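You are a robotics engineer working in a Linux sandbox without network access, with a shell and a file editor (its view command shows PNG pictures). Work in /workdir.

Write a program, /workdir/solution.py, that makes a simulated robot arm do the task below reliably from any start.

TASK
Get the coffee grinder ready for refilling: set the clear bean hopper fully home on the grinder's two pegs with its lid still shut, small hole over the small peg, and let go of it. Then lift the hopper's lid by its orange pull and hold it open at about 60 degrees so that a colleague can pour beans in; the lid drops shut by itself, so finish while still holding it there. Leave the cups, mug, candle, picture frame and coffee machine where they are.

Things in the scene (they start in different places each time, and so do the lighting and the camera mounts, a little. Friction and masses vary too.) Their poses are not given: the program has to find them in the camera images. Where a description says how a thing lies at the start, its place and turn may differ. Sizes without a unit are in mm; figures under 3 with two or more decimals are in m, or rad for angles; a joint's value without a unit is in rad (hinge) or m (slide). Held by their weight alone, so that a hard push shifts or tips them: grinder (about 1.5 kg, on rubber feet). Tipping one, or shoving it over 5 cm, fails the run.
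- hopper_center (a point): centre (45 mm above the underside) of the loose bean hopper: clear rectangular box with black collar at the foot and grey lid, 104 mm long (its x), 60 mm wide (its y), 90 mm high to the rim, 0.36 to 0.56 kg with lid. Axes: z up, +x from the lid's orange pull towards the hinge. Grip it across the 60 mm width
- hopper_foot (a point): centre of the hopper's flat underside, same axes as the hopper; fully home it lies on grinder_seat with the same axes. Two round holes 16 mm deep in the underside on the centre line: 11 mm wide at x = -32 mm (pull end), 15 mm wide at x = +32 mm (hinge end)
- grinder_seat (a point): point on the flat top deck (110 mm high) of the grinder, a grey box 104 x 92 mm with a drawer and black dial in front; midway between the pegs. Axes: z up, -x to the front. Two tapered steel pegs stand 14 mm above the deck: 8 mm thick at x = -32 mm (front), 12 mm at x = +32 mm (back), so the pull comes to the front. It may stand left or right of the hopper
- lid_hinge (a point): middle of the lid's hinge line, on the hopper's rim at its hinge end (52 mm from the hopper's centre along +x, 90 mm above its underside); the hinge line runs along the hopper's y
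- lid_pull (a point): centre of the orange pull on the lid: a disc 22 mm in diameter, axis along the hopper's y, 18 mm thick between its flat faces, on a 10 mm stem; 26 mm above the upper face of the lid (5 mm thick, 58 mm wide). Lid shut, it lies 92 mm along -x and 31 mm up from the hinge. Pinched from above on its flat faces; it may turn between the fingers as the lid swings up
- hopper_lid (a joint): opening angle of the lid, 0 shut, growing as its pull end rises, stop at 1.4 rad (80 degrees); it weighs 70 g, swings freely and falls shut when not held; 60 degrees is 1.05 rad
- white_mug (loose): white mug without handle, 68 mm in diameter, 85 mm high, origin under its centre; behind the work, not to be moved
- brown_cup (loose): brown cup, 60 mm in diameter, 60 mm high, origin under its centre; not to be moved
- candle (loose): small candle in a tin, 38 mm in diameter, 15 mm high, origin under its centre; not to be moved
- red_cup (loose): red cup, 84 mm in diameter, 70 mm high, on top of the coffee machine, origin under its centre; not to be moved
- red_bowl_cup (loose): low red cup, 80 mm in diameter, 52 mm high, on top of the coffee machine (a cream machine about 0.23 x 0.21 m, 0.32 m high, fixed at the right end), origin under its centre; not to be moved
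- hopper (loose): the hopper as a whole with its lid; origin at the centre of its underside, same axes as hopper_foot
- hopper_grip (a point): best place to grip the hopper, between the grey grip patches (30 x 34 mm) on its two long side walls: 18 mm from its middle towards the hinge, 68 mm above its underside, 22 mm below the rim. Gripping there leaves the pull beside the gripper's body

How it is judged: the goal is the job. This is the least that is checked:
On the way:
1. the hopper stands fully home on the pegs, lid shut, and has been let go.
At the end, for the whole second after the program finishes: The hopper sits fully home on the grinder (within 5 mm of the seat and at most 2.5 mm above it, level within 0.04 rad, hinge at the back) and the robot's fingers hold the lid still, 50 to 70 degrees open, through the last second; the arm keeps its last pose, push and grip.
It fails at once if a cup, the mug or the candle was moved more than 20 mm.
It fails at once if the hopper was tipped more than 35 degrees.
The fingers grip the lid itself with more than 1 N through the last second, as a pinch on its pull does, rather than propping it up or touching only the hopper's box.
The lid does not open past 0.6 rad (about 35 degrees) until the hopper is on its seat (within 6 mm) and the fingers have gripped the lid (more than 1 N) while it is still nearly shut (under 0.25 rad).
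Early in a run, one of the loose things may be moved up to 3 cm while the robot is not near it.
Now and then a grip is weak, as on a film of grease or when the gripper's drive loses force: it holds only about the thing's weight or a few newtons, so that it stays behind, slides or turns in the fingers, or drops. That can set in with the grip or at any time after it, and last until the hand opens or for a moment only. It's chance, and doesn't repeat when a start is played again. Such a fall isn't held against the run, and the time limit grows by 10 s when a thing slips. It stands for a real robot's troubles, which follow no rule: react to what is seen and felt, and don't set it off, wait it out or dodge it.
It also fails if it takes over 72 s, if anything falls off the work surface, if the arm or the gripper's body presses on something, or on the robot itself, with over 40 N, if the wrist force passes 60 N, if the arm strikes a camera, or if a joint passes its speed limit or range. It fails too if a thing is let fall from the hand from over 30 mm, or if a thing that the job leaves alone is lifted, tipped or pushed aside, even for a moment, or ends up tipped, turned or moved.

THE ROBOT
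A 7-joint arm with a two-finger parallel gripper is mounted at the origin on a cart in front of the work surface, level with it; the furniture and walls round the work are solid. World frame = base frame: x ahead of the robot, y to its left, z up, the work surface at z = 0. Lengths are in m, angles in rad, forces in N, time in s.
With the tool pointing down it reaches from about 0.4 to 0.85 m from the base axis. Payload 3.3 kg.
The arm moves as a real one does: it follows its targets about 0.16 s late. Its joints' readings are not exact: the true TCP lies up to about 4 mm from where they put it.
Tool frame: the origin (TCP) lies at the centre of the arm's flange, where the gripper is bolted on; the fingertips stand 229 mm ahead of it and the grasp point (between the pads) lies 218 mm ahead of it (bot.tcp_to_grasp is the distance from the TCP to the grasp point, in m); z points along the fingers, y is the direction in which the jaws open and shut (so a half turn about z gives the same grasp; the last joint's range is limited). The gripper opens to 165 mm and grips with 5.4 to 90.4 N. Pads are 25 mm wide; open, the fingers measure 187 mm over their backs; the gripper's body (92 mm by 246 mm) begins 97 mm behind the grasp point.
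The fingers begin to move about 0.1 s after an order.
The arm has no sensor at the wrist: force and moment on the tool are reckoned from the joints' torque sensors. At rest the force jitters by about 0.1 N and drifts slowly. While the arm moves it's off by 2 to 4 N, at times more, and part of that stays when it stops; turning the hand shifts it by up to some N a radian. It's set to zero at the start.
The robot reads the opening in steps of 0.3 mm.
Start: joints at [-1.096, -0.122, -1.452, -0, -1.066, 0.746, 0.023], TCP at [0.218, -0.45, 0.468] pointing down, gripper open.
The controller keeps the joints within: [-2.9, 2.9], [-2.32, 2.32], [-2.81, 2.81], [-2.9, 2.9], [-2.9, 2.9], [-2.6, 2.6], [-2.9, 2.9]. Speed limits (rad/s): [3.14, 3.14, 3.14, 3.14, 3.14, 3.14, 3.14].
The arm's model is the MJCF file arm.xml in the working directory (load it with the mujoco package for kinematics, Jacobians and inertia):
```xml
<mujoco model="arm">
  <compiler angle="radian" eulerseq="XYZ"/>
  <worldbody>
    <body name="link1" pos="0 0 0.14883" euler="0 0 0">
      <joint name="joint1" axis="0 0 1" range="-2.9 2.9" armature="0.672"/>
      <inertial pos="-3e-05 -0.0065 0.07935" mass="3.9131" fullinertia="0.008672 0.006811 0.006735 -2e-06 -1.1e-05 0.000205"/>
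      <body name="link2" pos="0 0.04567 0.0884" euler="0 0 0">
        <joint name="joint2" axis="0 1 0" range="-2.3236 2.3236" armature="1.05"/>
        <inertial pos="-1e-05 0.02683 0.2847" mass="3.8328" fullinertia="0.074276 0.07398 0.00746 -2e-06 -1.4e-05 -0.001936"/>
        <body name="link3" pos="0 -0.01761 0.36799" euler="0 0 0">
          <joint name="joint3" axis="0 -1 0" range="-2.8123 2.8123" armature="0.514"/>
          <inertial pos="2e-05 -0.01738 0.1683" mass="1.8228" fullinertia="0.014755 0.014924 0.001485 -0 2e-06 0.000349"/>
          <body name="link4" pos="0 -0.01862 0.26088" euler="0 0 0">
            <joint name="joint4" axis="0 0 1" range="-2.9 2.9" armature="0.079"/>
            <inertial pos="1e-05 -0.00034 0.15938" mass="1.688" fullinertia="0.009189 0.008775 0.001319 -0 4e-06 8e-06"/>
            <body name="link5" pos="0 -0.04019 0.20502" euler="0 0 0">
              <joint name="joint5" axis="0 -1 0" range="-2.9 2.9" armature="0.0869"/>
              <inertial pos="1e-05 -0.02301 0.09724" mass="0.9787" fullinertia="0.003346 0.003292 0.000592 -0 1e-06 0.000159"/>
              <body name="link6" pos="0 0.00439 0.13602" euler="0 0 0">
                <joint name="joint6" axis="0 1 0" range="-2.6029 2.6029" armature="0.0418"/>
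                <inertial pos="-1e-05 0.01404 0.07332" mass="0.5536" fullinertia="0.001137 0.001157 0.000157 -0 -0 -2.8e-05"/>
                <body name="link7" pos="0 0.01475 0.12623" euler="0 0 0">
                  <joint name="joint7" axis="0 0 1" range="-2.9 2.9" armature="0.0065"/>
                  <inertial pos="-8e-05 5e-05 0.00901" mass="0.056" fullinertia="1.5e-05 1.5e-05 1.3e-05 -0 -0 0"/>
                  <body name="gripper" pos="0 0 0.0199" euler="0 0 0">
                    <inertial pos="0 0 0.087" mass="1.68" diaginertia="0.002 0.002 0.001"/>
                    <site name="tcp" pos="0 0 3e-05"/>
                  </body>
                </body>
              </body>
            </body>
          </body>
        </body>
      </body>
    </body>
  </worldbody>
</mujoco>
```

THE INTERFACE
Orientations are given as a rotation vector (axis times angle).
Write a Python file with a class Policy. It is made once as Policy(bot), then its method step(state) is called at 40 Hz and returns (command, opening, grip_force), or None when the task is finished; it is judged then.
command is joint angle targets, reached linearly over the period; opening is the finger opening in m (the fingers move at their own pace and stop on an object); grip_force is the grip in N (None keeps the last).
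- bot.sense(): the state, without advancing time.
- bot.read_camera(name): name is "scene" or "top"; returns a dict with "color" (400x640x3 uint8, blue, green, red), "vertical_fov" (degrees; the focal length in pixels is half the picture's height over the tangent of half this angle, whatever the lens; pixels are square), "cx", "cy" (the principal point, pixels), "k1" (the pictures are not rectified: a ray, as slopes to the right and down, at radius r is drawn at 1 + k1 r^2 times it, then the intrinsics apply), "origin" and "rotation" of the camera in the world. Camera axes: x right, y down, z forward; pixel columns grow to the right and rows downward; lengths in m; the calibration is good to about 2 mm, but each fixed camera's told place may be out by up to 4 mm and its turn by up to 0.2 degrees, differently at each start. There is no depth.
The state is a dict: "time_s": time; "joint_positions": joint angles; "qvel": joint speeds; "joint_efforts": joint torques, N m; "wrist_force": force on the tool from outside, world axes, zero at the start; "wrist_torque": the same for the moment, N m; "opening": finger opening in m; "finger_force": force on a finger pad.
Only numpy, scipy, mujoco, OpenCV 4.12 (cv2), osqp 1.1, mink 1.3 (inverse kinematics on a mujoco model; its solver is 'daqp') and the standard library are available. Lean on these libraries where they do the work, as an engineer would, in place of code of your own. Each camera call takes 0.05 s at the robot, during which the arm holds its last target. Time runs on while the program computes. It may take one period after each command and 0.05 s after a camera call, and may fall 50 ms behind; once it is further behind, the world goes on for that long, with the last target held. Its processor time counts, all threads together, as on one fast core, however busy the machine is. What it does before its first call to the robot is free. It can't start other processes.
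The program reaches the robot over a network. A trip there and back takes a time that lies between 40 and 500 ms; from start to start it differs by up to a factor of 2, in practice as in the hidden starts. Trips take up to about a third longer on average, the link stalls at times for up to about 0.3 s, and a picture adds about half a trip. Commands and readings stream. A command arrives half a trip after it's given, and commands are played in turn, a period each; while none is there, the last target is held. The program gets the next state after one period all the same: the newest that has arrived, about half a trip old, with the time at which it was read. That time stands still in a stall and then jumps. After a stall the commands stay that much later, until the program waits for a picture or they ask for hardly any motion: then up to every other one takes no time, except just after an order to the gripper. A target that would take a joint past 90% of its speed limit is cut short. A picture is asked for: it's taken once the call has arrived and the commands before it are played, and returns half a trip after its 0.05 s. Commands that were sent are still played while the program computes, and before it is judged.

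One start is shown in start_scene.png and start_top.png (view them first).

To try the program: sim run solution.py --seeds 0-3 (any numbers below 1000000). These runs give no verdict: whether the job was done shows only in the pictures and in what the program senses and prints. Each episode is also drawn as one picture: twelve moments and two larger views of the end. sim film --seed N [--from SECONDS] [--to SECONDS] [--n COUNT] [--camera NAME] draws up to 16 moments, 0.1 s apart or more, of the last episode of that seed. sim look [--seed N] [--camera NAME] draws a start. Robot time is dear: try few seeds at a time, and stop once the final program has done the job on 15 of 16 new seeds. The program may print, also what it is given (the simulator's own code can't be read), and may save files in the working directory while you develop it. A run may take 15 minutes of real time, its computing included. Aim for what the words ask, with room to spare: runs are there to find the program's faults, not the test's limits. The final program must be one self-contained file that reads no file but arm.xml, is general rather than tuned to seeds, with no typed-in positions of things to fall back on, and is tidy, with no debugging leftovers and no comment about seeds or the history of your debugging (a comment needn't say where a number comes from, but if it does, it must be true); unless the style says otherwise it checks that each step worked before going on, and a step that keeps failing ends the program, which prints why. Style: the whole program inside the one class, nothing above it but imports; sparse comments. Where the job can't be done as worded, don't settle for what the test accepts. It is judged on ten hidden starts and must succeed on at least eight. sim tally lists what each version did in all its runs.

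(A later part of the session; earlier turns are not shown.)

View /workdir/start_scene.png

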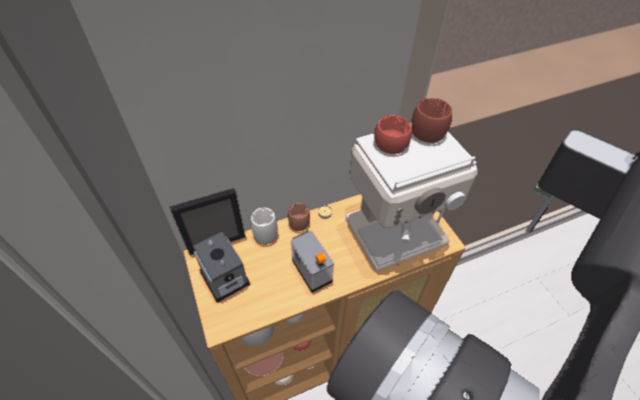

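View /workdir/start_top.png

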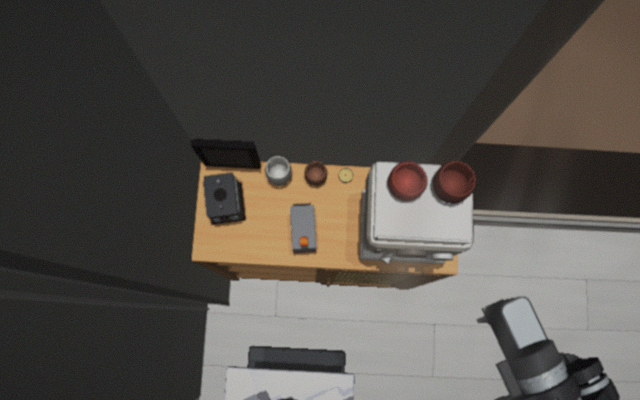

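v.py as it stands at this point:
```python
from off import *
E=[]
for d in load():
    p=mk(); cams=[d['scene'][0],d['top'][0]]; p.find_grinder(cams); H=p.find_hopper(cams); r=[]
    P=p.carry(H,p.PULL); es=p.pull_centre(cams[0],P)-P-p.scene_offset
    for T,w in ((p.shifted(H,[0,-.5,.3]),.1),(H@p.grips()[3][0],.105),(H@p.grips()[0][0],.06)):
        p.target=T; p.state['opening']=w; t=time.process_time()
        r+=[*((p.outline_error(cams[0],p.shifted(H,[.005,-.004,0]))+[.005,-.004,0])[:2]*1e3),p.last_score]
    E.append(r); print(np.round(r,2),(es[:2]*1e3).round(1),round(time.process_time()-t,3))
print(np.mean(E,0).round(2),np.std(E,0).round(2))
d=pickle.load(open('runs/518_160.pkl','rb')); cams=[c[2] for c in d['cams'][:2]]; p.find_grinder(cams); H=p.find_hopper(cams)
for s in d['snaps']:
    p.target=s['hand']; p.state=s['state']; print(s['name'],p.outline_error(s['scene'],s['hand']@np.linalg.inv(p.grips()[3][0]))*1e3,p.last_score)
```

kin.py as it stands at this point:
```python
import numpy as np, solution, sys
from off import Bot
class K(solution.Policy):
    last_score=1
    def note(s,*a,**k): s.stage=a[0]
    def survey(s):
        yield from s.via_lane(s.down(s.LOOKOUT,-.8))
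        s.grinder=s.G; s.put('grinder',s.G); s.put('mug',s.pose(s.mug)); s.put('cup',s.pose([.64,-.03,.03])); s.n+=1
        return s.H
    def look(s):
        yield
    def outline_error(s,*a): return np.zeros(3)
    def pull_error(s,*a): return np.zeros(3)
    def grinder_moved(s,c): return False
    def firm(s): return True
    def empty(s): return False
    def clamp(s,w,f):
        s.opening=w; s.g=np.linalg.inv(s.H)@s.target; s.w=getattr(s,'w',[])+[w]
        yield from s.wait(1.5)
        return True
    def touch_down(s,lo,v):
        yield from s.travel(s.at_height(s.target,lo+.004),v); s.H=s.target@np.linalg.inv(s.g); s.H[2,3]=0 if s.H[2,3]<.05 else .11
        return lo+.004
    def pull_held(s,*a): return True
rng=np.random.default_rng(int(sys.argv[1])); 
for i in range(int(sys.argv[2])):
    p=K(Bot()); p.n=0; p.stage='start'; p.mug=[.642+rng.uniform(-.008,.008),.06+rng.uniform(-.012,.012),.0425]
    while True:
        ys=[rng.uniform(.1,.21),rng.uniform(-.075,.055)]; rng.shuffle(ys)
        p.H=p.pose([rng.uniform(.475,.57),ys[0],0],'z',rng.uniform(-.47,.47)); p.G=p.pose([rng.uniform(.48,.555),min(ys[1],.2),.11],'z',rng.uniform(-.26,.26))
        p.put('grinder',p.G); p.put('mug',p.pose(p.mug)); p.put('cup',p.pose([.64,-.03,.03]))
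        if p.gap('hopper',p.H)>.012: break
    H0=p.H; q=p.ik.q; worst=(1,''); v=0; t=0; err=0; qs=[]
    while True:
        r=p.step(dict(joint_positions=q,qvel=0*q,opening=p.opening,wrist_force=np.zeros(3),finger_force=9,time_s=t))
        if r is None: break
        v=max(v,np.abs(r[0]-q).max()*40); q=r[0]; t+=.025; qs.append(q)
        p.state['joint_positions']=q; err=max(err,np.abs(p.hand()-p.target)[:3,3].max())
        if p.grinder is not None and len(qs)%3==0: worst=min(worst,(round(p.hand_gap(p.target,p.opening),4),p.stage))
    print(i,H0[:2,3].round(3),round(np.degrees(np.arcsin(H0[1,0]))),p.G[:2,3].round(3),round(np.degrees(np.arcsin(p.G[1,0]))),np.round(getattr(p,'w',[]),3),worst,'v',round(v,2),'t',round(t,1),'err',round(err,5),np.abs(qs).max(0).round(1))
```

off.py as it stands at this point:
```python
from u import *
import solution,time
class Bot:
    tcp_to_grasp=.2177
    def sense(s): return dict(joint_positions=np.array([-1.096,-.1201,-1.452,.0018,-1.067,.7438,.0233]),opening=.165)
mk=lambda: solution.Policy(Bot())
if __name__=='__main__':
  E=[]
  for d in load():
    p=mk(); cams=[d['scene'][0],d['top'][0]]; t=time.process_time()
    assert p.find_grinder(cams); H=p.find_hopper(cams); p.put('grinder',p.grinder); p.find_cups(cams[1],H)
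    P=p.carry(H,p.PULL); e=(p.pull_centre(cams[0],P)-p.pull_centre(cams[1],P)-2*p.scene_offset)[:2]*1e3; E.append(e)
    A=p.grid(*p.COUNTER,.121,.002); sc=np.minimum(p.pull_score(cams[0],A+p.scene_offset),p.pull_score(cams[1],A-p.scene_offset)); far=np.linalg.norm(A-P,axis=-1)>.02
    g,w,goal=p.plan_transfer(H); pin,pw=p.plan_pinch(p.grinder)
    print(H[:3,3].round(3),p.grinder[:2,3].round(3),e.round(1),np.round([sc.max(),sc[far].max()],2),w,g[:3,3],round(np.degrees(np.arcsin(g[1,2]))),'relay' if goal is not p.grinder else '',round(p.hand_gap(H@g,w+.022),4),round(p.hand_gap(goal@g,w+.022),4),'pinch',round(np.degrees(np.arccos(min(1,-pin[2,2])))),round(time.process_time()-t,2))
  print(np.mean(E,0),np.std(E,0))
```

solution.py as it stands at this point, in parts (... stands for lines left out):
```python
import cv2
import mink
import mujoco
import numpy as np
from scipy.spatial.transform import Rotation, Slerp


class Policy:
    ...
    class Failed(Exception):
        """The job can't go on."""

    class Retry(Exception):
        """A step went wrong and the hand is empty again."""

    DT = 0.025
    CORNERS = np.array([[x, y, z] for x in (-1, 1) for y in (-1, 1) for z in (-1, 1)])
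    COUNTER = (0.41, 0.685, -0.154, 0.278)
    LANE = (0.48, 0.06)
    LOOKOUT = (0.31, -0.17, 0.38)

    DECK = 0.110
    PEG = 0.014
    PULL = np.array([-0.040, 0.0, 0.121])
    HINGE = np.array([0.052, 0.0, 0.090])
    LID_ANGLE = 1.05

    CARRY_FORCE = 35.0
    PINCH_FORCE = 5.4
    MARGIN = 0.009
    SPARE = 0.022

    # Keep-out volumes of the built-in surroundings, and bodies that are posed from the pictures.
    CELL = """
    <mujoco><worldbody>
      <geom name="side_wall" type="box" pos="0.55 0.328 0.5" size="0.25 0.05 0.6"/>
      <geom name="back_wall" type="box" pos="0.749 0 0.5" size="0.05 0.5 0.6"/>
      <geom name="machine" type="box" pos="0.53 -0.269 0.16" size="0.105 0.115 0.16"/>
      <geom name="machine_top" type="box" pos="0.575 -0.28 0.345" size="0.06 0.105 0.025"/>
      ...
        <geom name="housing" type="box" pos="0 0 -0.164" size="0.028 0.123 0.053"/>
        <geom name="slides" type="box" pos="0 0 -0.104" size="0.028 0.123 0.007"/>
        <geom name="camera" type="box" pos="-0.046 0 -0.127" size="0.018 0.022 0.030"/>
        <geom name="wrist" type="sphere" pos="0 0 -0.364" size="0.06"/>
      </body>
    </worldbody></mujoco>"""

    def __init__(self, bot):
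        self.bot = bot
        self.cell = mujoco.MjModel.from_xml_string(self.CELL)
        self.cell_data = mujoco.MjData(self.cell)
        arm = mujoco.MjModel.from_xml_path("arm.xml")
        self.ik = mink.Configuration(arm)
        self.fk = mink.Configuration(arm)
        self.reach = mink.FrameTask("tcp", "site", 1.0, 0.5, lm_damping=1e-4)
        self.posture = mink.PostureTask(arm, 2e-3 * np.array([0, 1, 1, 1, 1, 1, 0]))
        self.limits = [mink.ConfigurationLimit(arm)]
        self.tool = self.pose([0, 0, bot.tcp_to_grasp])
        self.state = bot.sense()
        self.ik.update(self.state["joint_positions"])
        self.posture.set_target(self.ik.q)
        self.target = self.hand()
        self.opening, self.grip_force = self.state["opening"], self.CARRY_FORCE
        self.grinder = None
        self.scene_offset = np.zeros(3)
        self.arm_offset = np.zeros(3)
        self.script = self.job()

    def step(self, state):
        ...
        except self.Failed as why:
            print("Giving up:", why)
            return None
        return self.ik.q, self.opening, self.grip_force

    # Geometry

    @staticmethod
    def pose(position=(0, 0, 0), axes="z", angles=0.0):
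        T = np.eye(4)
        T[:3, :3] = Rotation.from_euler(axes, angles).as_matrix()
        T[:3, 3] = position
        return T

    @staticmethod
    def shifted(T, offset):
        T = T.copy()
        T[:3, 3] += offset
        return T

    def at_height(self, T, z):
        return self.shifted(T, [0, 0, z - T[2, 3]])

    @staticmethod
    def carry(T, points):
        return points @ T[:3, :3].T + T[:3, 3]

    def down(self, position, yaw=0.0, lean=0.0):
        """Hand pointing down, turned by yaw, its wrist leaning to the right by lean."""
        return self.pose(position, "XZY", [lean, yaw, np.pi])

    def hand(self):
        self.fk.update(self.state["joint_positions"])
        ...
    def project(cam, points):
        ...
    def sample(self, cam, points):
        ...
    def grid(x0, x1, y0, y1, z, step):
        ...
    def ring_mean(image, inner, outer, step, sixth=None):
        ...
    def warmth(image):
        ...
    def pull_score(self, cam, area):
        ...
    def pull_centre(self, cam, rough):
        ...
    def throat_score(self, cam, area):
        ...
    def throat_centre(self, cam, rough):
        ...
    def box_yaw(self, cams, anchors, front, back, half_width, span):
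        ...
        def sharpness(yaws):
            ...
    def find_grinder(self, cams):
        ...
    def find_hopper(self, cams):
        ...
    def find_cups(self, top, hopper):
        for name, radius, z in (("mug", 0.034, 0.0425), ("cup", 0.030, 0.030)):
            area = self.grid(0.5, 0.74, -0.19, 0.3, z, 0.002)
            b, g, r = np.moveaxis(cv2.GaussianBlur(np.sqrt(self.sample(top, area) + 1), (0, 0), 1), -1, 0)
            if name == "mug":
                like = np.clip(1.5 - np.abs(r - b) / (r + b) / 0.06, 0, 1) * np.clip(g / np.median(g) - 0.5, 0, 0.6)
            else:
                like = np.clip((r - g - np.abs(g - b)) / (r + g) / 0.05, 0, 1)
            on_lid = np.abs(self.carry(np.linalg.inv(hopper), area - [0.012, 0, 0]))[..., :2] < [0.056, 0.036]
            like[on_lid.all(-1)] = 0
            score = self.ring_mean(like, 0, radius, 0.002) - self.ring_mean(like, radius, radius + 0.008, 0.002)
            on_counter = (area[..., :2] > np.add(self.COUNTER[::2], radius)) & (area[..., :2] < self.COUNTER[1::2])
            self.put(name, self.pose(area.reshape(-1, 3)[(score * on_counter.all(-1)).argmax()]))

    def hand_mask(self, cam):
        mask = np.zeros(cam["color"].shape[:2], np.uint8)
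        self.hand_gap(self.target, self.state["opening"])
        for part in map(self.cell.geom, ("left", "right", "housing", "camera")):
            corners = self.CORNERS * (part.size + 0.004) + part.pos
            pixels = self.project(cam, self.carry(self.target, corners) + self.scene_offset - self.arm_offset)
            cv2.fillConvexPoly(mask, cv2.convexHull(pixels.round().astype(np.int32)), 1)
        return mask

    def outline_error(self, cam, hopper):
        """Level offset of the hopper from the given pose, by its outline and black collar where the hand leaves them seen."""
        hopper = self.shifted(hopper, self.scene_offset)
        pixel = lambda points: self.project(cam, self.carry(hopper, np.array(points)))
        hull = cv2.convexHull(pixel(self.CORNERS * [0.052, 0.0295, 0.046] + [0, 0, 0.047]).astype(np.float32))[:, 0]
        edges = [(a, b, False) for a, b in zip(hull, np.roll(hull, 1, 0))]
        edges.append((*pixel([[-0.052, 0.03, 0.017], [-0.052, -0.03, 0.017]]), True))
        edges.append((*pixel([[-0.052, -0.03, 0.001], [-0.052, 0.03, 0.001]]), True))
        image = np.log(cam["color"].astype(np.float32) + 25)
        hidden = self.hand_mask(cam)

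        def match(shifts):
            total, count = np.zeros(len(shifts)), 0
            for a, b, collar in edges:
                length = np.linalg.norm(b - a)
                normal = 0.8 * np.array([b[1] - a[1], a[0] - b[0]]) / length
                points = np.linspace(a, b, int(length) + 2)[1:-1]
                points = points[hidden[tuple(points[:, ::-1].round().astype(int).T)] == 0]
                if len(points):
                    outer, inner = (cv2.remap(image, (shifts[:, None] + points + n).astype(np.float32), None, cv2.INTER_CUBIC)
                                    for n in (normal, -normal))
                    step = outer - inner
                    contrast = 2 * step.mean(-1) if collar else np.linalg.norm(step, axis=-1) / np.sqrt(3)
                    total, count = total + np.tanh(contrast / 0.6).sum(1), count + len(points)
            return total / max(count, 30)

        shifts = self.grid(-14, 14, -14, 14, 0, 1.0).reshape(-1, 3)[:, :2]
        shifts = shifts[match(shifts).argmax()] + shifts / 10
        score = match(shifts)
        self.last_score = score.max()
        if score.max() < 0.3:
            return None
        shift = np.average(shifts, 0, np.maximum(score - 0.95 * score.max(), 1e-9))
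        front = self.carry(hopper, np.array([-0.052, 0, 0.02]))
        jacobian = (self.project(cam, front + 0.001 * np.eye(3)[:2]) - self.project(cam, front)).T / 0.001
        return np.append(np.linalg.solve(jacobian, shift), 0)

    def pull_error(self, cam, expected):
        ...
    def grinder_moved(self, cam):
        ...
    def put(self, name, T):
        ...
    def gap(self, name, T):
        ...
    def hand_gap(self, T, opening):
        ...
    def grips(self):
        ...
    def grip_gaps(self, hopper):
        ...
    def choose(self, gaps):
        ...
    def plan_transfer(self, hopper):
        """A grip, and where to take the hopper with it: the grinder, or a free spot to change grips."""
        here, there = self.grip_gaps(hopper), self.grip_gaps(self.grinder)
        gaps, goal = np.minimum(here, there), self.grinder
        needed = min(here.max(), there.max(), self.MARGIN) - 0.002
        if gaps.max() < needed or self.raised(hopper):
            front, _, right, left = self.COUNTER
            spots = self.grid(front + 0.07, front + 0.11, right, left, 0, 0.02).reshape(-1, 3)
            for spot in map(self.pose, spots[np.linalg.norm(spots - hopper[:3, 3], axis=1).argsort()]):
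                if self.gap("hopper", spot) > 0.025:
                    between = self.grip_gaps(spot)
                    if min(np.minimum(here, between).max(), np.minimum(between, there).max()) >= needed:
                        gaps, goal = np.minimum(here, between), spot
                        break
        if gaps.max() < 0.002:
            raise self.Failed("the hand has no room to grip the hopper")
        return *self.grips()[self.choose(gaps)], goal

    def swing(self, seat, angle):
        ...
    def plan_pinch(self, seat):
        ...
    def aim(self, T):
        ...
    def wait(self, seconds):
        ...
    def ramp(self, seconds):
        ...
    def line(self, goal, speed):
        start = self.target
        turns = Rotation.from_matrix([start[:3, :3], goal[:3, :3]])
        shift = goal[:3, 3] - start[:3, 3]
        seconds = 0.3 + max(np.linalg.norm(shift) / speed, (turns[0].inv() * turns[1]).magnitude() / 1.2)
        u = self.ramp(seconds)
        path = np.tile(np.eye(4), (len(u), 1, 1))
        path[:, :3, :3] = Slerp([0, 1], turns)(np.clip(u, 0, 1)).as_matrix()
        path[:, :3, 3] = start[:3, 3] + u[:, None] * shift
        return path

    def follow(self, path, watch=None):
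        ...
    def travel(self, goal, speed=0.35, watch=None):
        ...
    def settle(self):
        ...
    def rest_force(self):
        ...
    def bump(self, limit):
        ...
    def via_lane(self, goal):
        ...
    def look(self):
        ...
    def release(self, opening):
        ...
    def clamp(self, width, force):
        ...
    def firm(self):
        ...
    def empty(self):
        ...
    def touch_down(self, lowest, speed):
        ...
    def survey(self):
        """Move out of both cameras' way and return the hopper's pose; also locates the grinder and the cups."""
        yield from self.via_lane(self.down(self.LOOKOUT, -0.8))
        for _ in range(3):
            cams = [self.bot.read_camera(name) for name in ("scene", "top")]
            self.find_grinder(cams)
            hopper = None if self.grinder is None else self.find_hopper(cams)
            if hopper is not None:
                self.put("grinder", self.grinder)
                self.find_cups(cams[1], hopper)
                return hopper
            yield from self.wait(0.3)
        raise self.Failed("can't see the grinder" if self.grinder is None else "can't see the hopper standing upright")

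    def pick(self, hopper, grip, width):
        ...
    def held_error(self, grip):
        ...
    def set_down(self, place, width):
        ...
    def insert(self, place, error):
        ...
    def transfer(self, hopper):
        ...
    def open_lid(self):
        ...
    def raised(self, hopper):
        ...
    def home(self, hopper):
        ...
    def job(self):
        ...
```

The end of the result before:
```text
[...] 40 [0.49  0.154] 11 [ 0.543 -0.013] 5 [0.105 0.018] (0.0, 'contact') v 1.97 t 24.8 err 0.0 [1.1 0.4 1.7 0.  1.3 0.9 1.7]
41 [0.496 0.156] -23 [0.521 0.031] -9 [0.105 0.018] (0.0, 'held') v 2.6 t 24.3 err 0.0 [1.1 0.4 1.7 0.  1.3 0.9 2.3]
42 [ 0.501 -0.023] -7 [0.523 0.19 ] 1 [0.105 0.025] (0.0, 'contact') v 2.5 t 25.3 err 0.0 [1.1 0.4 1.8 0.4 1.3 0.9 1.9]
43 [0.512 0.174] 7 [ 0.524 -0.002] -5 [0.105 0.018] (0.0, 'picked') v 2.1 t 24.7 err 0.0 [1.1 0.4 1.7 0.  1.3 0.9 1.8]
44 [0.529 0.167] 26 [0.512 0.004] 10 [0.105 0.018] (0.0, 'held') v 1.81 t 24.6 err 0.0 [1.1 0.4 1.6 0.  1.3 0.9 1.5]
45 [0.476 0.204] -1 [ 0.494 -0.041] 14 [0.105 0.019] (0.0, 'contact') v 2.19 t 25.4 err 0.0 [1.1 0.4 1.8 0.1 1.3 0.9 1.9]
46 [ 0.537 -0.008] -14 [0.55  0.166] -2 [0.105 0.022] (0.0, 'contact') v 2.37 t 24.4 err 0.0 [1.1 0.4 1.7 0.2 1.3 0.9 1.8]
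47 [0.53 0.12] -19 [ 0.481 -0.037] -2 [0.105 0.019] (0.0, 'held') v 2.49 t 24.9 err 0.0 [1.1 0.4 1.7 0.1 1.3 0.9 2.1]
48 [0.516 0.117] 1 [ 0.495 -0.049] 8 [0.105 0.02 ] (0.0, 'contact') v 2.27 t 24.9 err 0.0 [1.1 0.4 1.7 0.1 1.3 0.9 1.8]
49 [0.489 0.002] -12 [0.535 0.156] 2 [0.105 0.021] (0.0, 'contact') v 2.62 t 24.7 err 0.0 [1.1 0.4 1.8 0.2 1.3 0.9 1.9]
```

```bash
cd /workdir; cat > v.py <<'E'
from off import *
import mujoco
from scipy.optimize import lsq_linear
rng=np.random.default_rng(0)
for mode in ('plain','tilt','tol','libccd'):
    p=mk(); m,d=p.cell,p.cell_data; bad=0; n=0; ex=[]
    if mode=='tol': m.opt.ccd_tolerance=1e-4
    if mode=='libccd': m.opt.disableflags|=mujoco.mjtDisableBit.mjDSBL_NATIVECCD
    for i in range(1500):
        G=p.pose([rng.uniform(.48,.55),rng.uniform(-.05,.2),.11],'z',rng.uniform(-.3,.3)); p.put('grinder',G)
        T=G@p.down([0,0,rng.uniform(.02,.15)],rng.choice([0,-np.pi/2]),rng.choice([0,0,.2]))
        if mode=='tilt': T=T@p.pose(axes='xyz',angles=[.003,.002,.001])
        p.hand_gap(T,.1)
        for a in range(9,m.ngeom):
            for b in range(6):
                if m.geom_type[a]!=6: continue
                x=mujoco.mj_geomDistance(m,d,a,b,.05,None)
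                if x==0 or (x<.05 and i<200) or i<20:
                    A=np.hstack([d.geom_xmat[a].reshape(3,3)*m.geom_size[a],-d.geom_xmat[b].reshape(3,3)*m.geom_size[b]])
                    y=np.linalg.norm(lsq_linear(A,d.geom_xpos[b]-d.geom_xpos[a],(-1,1),method='bvls').fun)
                    if abs(max(x,0)-min(y,.05))>.001: bad+=1; ex.append((m.geom(a).name,b,round(x,3),round(float(y),3)))
    print(mode,bad,ex[:6])
E
python v.py
```

```text
plain 230 [('slides', 2, 0.0, 0.027), ('slides', 1, 0.0, 0.026), ('housing', 1, 0.0, 0.046), ('slides', 0, 0.0, 0.047), ('housing', 0, 0.0, 0.048), ('slides', 0, 0.0, 0.045)]
tilt 266 [('left', 5, 0.0, 0.041), ('slides', 2, 0.0, 0.022), ('housing', 1, 0.0, 0.023), ('slides', 3, 0.0, 0.007), ('right', 5, 0.0, 0.025), ('housing', 1, 0.0, 0.027)]
tol 213 [('slides', 1, 0.0, 0.046), ('housing', 1, 0.0, 0.048), ('housing', 2, 0.0, 0.022), ('housing', 2, 0.0, 0.032), ('housing', 0, 0.0, 0.015), ('housing', 1, 0.0, 0.022)]
libccd 71 [('housing', 2, -0.371, 0.039), ('slides', 2, 0.039, 0.034), ('housing', 1, -0.799, 0.045), ('slides', 1, -0.885, 0.045), ('camera', 3, 0.043, 0.052), ('housing', 1, 0.045, 0.036)]
```

```bash
cd /workdir; python - <<'E'
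s=open('solution.py').read()
a=s.index("    # Keep-out volumes"); b=s.index("    def __init__")
s=s[:a]+'''    # Boxes as (low corner, high corner). The built-in surroundings, which the hand keeps out of:
    KEEP_OUT = np.array([
        [[0.300, 0.278, 0.0], [0.800, 0.400, 1.200]],    # side wall
        [[0.699, -0.500, 0.0], [0.800, 0.400, 1.200]],   # back wall
        [[0.425, -0.384, 0.0], [0.635, -0.154, 0.320]],  # coffee machine
        [[0.515, -0.384, 0.0], [0.635, -0.175, 0.370]],  # room for the cups on it
        [[0.657, 0.110, 0.0], [0.699, 0.266, 0.100]],    # leaning picture frame, lower part
        [[0.668, 0.110, 0.0], [0.699, 0.266, 0.173]],    # and upper part
    ])
    GRINDER_BOX = np.array([[-0.056, -0.046, -0.110], [0.056, 0.046, 0.0]])
    HOPPER_BOX = np.array([[-0.052, -0.030, 0.001], [0.052, 0.030, 0.093]])
    FINGER_BOX = np.array([[-0.0125, 0.0, -0.097], [0.0125, 0.011, 0.011]])
    HOUSING_BOX = np.array([[-0.028, -0.123, -0.217], [0.028, 0.123, -0.111]])
    SLIDES_BOX = np.array([[-0.028, -0.123, -0.111], [0.028, 0.123, -0.097]])
    CAMERA_BOX = np.array([[-0.064, -0.022, -0.157], [-0.028, 0.022, -0.097]])
    WRIST_BOX = np.array([[-0.055, -0.055, -0.400], [0.055, 0.055, -0.330]])

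'''+s[b:]
s=s.replace('''        self.cell = mujoco.MjModel.from_xml_string(self.CELL)
        self.cell_data = mujoco.MjData(self.cell)
''','')
s=s.replace("        self.grinder = None\n","        self.grinder = None\n        self.cups = {}\n        self.finger_wires = self.wires(self.FINGER_BOX)\n        self.hand_wires = np.vstack([self.wires(box) for box in\n                                     (self.HOUSING_BOX, self.SLIDES_BOX, self.CAMERA_BOX, self.WRIST_BOX)])\n")
s=s.replace("    CORNERS = np.array([[x, y, z] for x in (-1, 1) for y in (-1, 1) for z in (-1, 1)])\n","")
s=s.replace("import cv2\n","from itertools import combinations, product\n\nimport cv2\n")
s=s.replace('''    def down(self''','''    @staticmethod
    def corners(box):
        return np.array(list(product(*box.T)))

    def wires(self, box):
        return np.vstack([np.linspace(a, b, int(np.linalg.norm(b - a) / 0.005) + 2)
                          for a, b in combinations(self.corners(box), 2) if np.count_nonzero(b - a) == 1])

    def down(self''')
s=s.replace('''            self.put(name, self.pose(area.reshape(-1, 3)[(score * on_counter.all(-1)).argmax()]))''','''            self.cups[name] = area.reshape(-1, 3)[(score * on_counter.all(-1)).argmax(), :2], radius, 2 * z''')
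s=s.replace('''                self.put("grinder", self.grinder)\n''','')
a=s.index("        self.hand_gap(self.target, self.state"); b=s.index("            pixels = self.project(cam, self.carry(self.target, corners)")
s=s[:a]+'''        finger = self.FINGER_BOX + [0, self.state["opening"] / 2, 0]
        for box in (finger, -finger[::-1] * [1, 1, 0] + finger * [0, 0, 1], self.HOUSING_BOX, self.CAMERA_BOX):
            corners = self.corners(box + [[-0.004], [0.004]])
'''+s[b:]
s=s.replace("(finger, -finger[::-1] * [1, 1, 0] + finger * [0, 0, 1], self","(finger, np.sort(finger * [1, -1, 1], 0), self")
s=s.replace("self.CORNERS * [0.052, 0.0295, 0.046] + [0, 0, 0.047]","self.corners(self.HOPPER_BOX)")
a=s.index("    def put("); b=s.index("    def grips")
s=s[:a]+'''    def gap(self, points):
        """Least distance from the points to anything but the hopper; negative inside."""
        def outside(excess):
            return (np.linalg.norm(np.maximum(excess, 0), axis=-1) + np.minimum(excess.max(-1), 0)).min()

        local = self.carry(np.linalg.inv(self.grinder), points)
        gaps = [outside(np.maximum(self.GRINDER_BOX[0] - local, local - self.GRINDER_BOX[1]))]
        gaps += [outside(np.maximum(low - points, points - high)) for low, high in self.KEEP_OUT]
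        gaps += [outside(np.c_[np.linalg.norm(points[:, :2] - centre, axis=1) - radius, points[:, 2] - height])
                 for centre, radius, height in self.cups.values()]
        return min(gaps)

    def hand_gap(self, T, opening):
        finger = self.finger_wires + [0, opening / 2, 0]
        return self.gap(self.carry(T, np.vstack([self.hand_wires, finger, finger * [1, -1, 1]])))

'''+s[b:]
s=s.replace('self.gap("hopper", spot)','self.gap(self.carry(spot, self.wires(self.HOPPER_BOX)))').replace("magnitude() / 1.2","magnitude() / 1.0")
open('solution.py','w').write(s)
k=open('kin.py').read()
k=k.replace("s.put('grinder',s.G); s.put('mug',s.pose(s.mug)); s.put('cup',s.pose([.64,-.03,.03])); ","")
k=k.replace("p.put('grinder',p.G); p.put('mug',p.pose(p.mug)); p.put('cup',p.pose([.64,-.03,.03]))","p.grinder=p.G; p.cups=dict(m=(np.array(p.mug[:2]),.034,.085),c=(np.array([.64,-.03]),.03,.06))").replace("p.gap('hopper',p.H)","p.gap(p.carry(p.H,p.wires(p.HOPPER_BOX)))")
open('kin.py','w').write(k)
E
sed -i "s/p.put('grinder',p.grinder); //" off.py; python off.py | cut -c 1-36,60-; python kin.py 0 150 > k.txt; grep -c . k.txt;  grep -A1 Giv k.txt; grep -v "(np.float64(0.0[1-9]\|(np.float64(0.009" k.txt | head -40
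```

```text
[0.559 0.191 0.   ] [0.483 0.036] [-.105 [-0.0005  0.      0.082 ] 0  0.006 0.0713 pinch 0 0.34
[ 0.513 -0.064  0.   ] [0.516 0.131]] 0.105 [-0.0005  0.      0.066 ] 0  0.0226 0.0554 pinch 0 0.34
[0.503 0.027 0.   ] [0.518 0.16 ] [005 [-0.0005  0.      0.066 ] 0  0.0452 0.0516 pinch 14 0.33
[0.553 0.173 0.   ] [ 0.492 -0.037]  0.105 [-0.0005  0.      0.082 ] 0  0.006 0.0507 pinch 1 0.33
[ 0.513 -0.021  0.   ] [0.515 0.142]] 0.105 [-0.0005  0.      0.066 ] 0  0.0407 0.0554 pinch 0 0.34
[ 0.534 -0.026  0.   ] [0.532 0.128]] 0.105 [-0.0005  0.      0.066 ] 0  0.0101 0.0414 pinch 0 0.33
[0.483 0.161 0.   ] [0.501 0.043] [ .105 [-0.0005  0.      0.066 ] 0  0.053 0.0554 pinch 0 0.33
[ 0.523 -0.031  0.   ] [0.484 0.109]] 0.105 [-0.0005  0.      0.066 ] 0  0.0175 0.0554 pinch 0 0.34
[0.564 0.148 0.   ] [ 0.507 -0.05 ]  0.105 [-0.0005  0.      0.082 ] 0  0.006 0.0375 pinch 4 0.33
[ 0.513 -0.063  0.   ] [0.535 0.169]] 0.105 [-0.0005  0.      0.066 ] 0  0.0238 0.0387 pinch 17 0.33
[ 0.521 -0.032  0.   ] [0.543 0.177]] 0.105 [-0.0005  0.      0.066 ] 0  0.0221 0.0311 pinch 20 0.32
[0.49  0.115 0.   ] [ 0.498 -0.07 ]  0.105 [-0.0005  0.      0.066 ] 0  0.0519 0.0169 pinch 10 0.33
[0.544 0.201 0.   ] [0.49  0.034] [-.105 [-0.0005  0.      0.082 ] 6  0.0064 0.0702 pinch 0 0.34
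[0.511 0.154 0.   ] [ 0.518 -0.   ] .105 [-0.0005  0.      0.066 ] 0  0.0329 0.0552 pinch 0 0.34
[ 0.504 -0.001  0.   ] [0.523 0.137]] 0.06 [0.008 0.    0.068] 0  0.0261 0.0166 pinch 3 0.33
[0.484 0.157 0.   ] [0.533 0.   ] [-.105 [-0.0005  0.      0.066 ] 0  0.0601 0.0403 pinch 0 0.33
[0.519 0.136 0.   ] [ 0.515 -0.048]  0.105 [-0.0005  0.      0.066 ] 0  0.0268 0.0387 pinch 1 0.34
[ 0.494 -0.041  0.   ] [0.555 0.151]] 0.105 [-0.0005  0.      0.066 ] 0  0.046 0.0204 pinch 6 0.33
[0.482 0.172 0.   ] [0.517 0.016] [ .105 [-0.0005  0.      0.066 ] 0  0.04 0.0554 pinch 0 0.33
[0.497 0.206 0.   ] [ 0.487 -0.061]  0.105 [-0.0005  0.      0.066 ] 6  0.025 0.0142 pinch 1 0.33
[0.539 0.037 0.   ] [0.512 0.195] [-.105 [-0.0005  0.      0.066 ] 0  0.0114 0.017 pinch 29 0.33
[0.513 0.186 0.   ] [ 0.517 -0.042]  0.105 [-0.0005  0.      0.066 ] 0  0.0233 0.0462 pinch 1 0.33
[0.497 0.017 0.   ] [0.493 0.14 ] [-.06 [0.008 0.    0.068] 0  0.0218 0.0137 pinch 3 0.33
[ 0.524 -0.043  0.   ] [0.489 0.169]] 0.105 [-0.0005  0.      0.066 ] 0  0.0291 0.0489 pinch 16 0.33
[ 0.521 -0.025  0.   ] [0.488 0.121]] 0.105 [-0.0005  0.      0.066 ] 0  0.0233 0.0554 pinch 0 0.33
[0.521 0.16  0.   ] [ 0.532 -0.012]  0.105 [-0.0005  0.      0.066 ] 0  0.0218 0.0445 pinch 0 0.33
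[0.495 0.199 0.   ] [ 0.494 -0.012]  0.105 [-0.0005  0.      0.066 ] 0  0.019 0.0554 pinch 0 0.33
[-0.16200916 -0.19783981] [0.7007756
150
2 [0.54 0.21] 8 [0.532 0.053] -3 [0.105 0.018] (np.float64(0.0062), 'held') v 2.06 t 24.2 err 0.0 [1.1 0.4 1.6 0.  1.3 0.9 1.8]
5 [0.543 0.02 ] 23 [0.489 0.146] 7 [0.06 0.02] (np.float64(0.0075), 'contact') v 0.95 t 23.5 err 0.0 [1.1 0.4 1.7 0.1 1.3 0.9 0.4]
8 [ 0.498 -0.002] 21 [0.497 0.2  ] -11 [0.105 0.027] (np.float64(0.0019), 'contact') v 1.99 t 25.6 err 0.0 [1.1 0.4 1.8 0.5 1.3 0.9 2.2]
12 [ 0.481 -0.059] -6 [0.512 0.2  ] 0 [0.105 0.026] (np.float64(0.008), 'contact') v 2.37 t 26.0 err 0.0 [1.1 0.4 1.8 0.5 1.3 0.9 2. ]
14 [ 0.488 -0.043] 9 [0.534 0.195] -10 [0.105 0.026] (np.float64(0.0062), 'contact') v 2.03 t 25.8 err 0.0 [1.1 0.4 1.8 0.5 1.3 0.9 2.1]
18 [ 0.482 -0.058] 20 [0.528 0.2  ] 0 [0.105 0.026] (np.float64(0.008), 'contact') v 1.9 t 26.0 err 0.0 [1.1 0.4 1.8 0.5 1.3 0.9 2. ]
24 [0.553 0.194] 26 [ 0.543 -0.057] -2 [0.105 0.021] (np.float64(0.0055), 'held') v 1.56 t 25.3 err 0.0 [1.1 0.4 1.5 0.2 1.3 0.9 1.8]
26 [0.564 0.164] 10 [ 0.542 -0.059] 12 [0.105 0.022] (np.float64(0.006), 'hover') v 2.01 t 25.1 err 0.0 [1.1 0.4 1.6 0.2 1.3 0.9 1.7]
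31 [0.498 0.167] 4 [ 0.51  -0.065] 15 [0.105 0.022] (np.float64(0.0034), 'contact') v 2.18 t 25.7 err 0.0 [1.1 0.4 1.7 0.2 1.3 0.9 1.8]
37 [0.506 0.203] 26 [ 0.5   -0.063] 10 [0.105 0.105 0.021] (np.float64(0.0064), 'pinched') v 2.29 t 38.7 err 0.0 [1.1 0.4 1.7 0.2 1.3 0.9 2. ]
38 [0.568 0.205] 4 [0.554 0.018] 10 [0.105 0.018] (np.float64(0.006), 'hover') v 2.18 t 24.6 err 0.0 [1.1 0.4 1.5 0.  1.3 0.9 1.9]
44 [0.535 0.105] 16 [ 0.526 -0.049] -9 [0.105 0.019] (np.float64(0.0078), 'open') v 1.98 t 25.0 err 0.0 [1.1 0.4 1.7 0.1 1.3 0.9 1.9]
54 [0.56  0.163] -18 [0.491 0.007] -11 [0.105 0.018] (np.float64(0.006), 'hover') v 2.29 t 24.5 err 0.0 [1.1 0.4 1.6 0.  1.3 0.9 2.2]
55 [0.53  0.011] 13 [0.54  0.173] 3 [0.105 0.023] (np.float64(0.0075), 'hover') v 1.93 t 25.2 err 0.0 [1.1 0.4 1.7 0.3 1.3 0.9 1.9]
56 [0.56  0.153] -13 [0.48  0.017] 7 [0.105 0.018] (np.float64(0.006), 'hover') v 2.34 t 24.3 err 0.0 [1.1 0.4 1.6 0.  1.3 0.9 2.1]
63 [0.476 0.198] -11 [ 0.51  -0.065] 14 [0.105 0.022] (np.float64(0.0038), 'contact') v 2.35 t 26.1 err 0.0 [1.1 0.4 1.7 0.2 1.3 0.9 2.2]
65 [0.481 0.205] -25 [ 0.53  -0.071] -8 [0.105 0.105 0.022] (np.float64(0.0026), 'pinched') v 2.29 t 39.1 err 0.0 [1.1 0.4 1.9 0.2 1.3 0.9 2.3]
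69 [0.534 0.113] -12 [ 0.509 -0.059] -10 [0.105 0.019] (np.float64(0.0089), 'open') v 2.22 t 25.3 err 0.0 [1.1 0.4 1.7 0.1 1.3 0.9 1.9]
70 [0.569 0.208] -5 [ 0.494 -0.02 ] 8 [0.105 0.019] (np.float64(0.0058), 'held') v 2.37 t 25.0 err 0.0 [1.1 0.4 1.6 0.  1.3 0.9 2. ]
77 [ 0.499 -0.   ] 17 [0.528 0.197] -9 [0.105 0.026] (np.float64(0.0054), 'contact') v 1.96 t 25.5 err 0.0 [1.1 0.4 1.8 0.5 1.3 0.9 2.1]
78 [0.553 0.2  ] 21 [ 0.497 -0.023] -14 [0.105 0.018] (np.float64(0.006), 'hover') v 1.69 t 24.8 err 0.0 [1.1 0.4 1.6 0.  1.3 0.9 2. ]
79 [0.552 0.15 ] 22 [ 0.536 -0.069] 0 [0.105 0.023] (np.float64(0.007), 'hover') v 1.8 t 25.0 err 0.0 [1.1 0.4 1.6 0.3 1.3 0.9 1.8]
81 [0.551 0.16 ] 18 [0.537 0.017] -8 [0.105 0.018] (np.float64(0.0063), 'hover') v 1.91 t 24.1 err 0.0 [1.1 0.4 1.6 0.1 1.3 0.9 1.9]
89 [0.485 0.184] 19 [ 0.507 -0.065] 2 [0.105 0.022] (np.float64(0.0088), 'pinched') v 1.75 t 25.8 err 0.0 [1.1 0.4 1.7 0.2 1.3 0.9 1.7]
91 [0.553 0.114] 10 [0.55  0.008] 4 [0.06  0.018] (np.float64(0.0075), 'hover') v 0.95 t 23.1 err 0.0 [1.1 0.4 1.6 0.  1.3 0.9 0.3]
93 [0.503 0.036] 16 [0.501 0.191] -13 [0.105 0.026] (np.float64(0.008), 'contact') v 1.94 t 25.2 err 0.0 [1.1 0.4 1.8 0.5 1.3 0.9 2.2]
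108 [0.526 0.167] 6 [ 0.486 -0.073] 4 [0.105 0.019] (np.float64(0.0031), 'contact') v 2.12 t 25.8 err 0.0 [1.1 0.4 1.6 0.  1.3 0.9 1.8]
110 [0.551 0.187] -10 [0.548 0.045] -10 [0.105 0.018] (np.float64(0.006), 'hover') v 2.35 t 24.2 err 0.0 [1.1 0.4 1.5 0.  1.3 0.9 2.1]
116 [0.541 0.171] -3 [ 0.543 -0.04 ] -5 [0.105 0.019] (np.float64(0.0073), 'hover') v 2.26 t 24.8 err 0.0 [1.1 0.4 1.6 0.1 1.3 0.9 1.9]
120 [0.554 0.186] 2 [0.529 0.016] -4 [0.105 0.018] (np.float64(0.006), 'hover') v 2.22 t 24.3 err 0.0 [1.1 0.4 1.5 0.  1.3 0.9 1.9]
121 [0.539 0.183] 11 [ 0.495 -0.005] 13 [0.105 0.018] (np.float64(0.0069), 'hover') v 1.97 t 24.5 err 0.0 [1.1 0.4 1.6 0.  1.3 0.9 1.7]
130 [0.541 0.002] 22 [0.524 0.145] 12 [0.06 0.02] (np.float64(0.0082), 'contact') v 0.81 t 23.6 err 0.0 [1.1 0.4 1.7 0.1 1.3 0.9 0.4]
131 [ 0.505 -0.033] -25 [0.533 0.2  ] -12 [0.105 0.027] (np.float64(0.0015), 'contact') v 2.27 t 26.2 err 0.0 [1.1 0.4 1.8 0.5 1.3 0.9 2.2]
132 [ 0.497 -0.067] 19 [0.481 0.2  ] -9 [0.105 0.027] (np.float64(0.0031), 'contact') v 1.98 t 26.1 err 0.0 [1.1 0.4 1.8 0.5 1.3 0.9 2.1]
140 [0.475 0.05 ] -23 [0.531 0.2  ] -8 [0.105 0.026] (np.float64(0.0027), 'contact') v 2.29 t 25.6 err 0.0 [1.1 0.4 1.8 0.5 1.3 0.9 2.1]
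141 [0.549 0.144] -11 [ 0.549 -0.033] -9 [0.105 0.019] (np.float64(0.0072), 'hover') v 1.96 t 24.7 err 0.0 [1.1 0.4 1.7 0.3 1.3 0.9 1.8]
142 [0.523 0.205] 8 [ 0.505 -0.06 ] -7 [0.105 0.019] (np.float64(0.0082), 'open') v 2.06 t 25.9 err 0.0 [1.1 0.4 1.6 0.  1.3 0.9 1.8]
143 [ 0.497 -0.056] 12 [0.536 0.2  ] 0 [0.105 0.026] (np.float64(0.0082), 'contact') v 1.94 t 26.0 err 0.0 [1.1 0.4 1.8 0.5 1.3 0.9 1.9]
```

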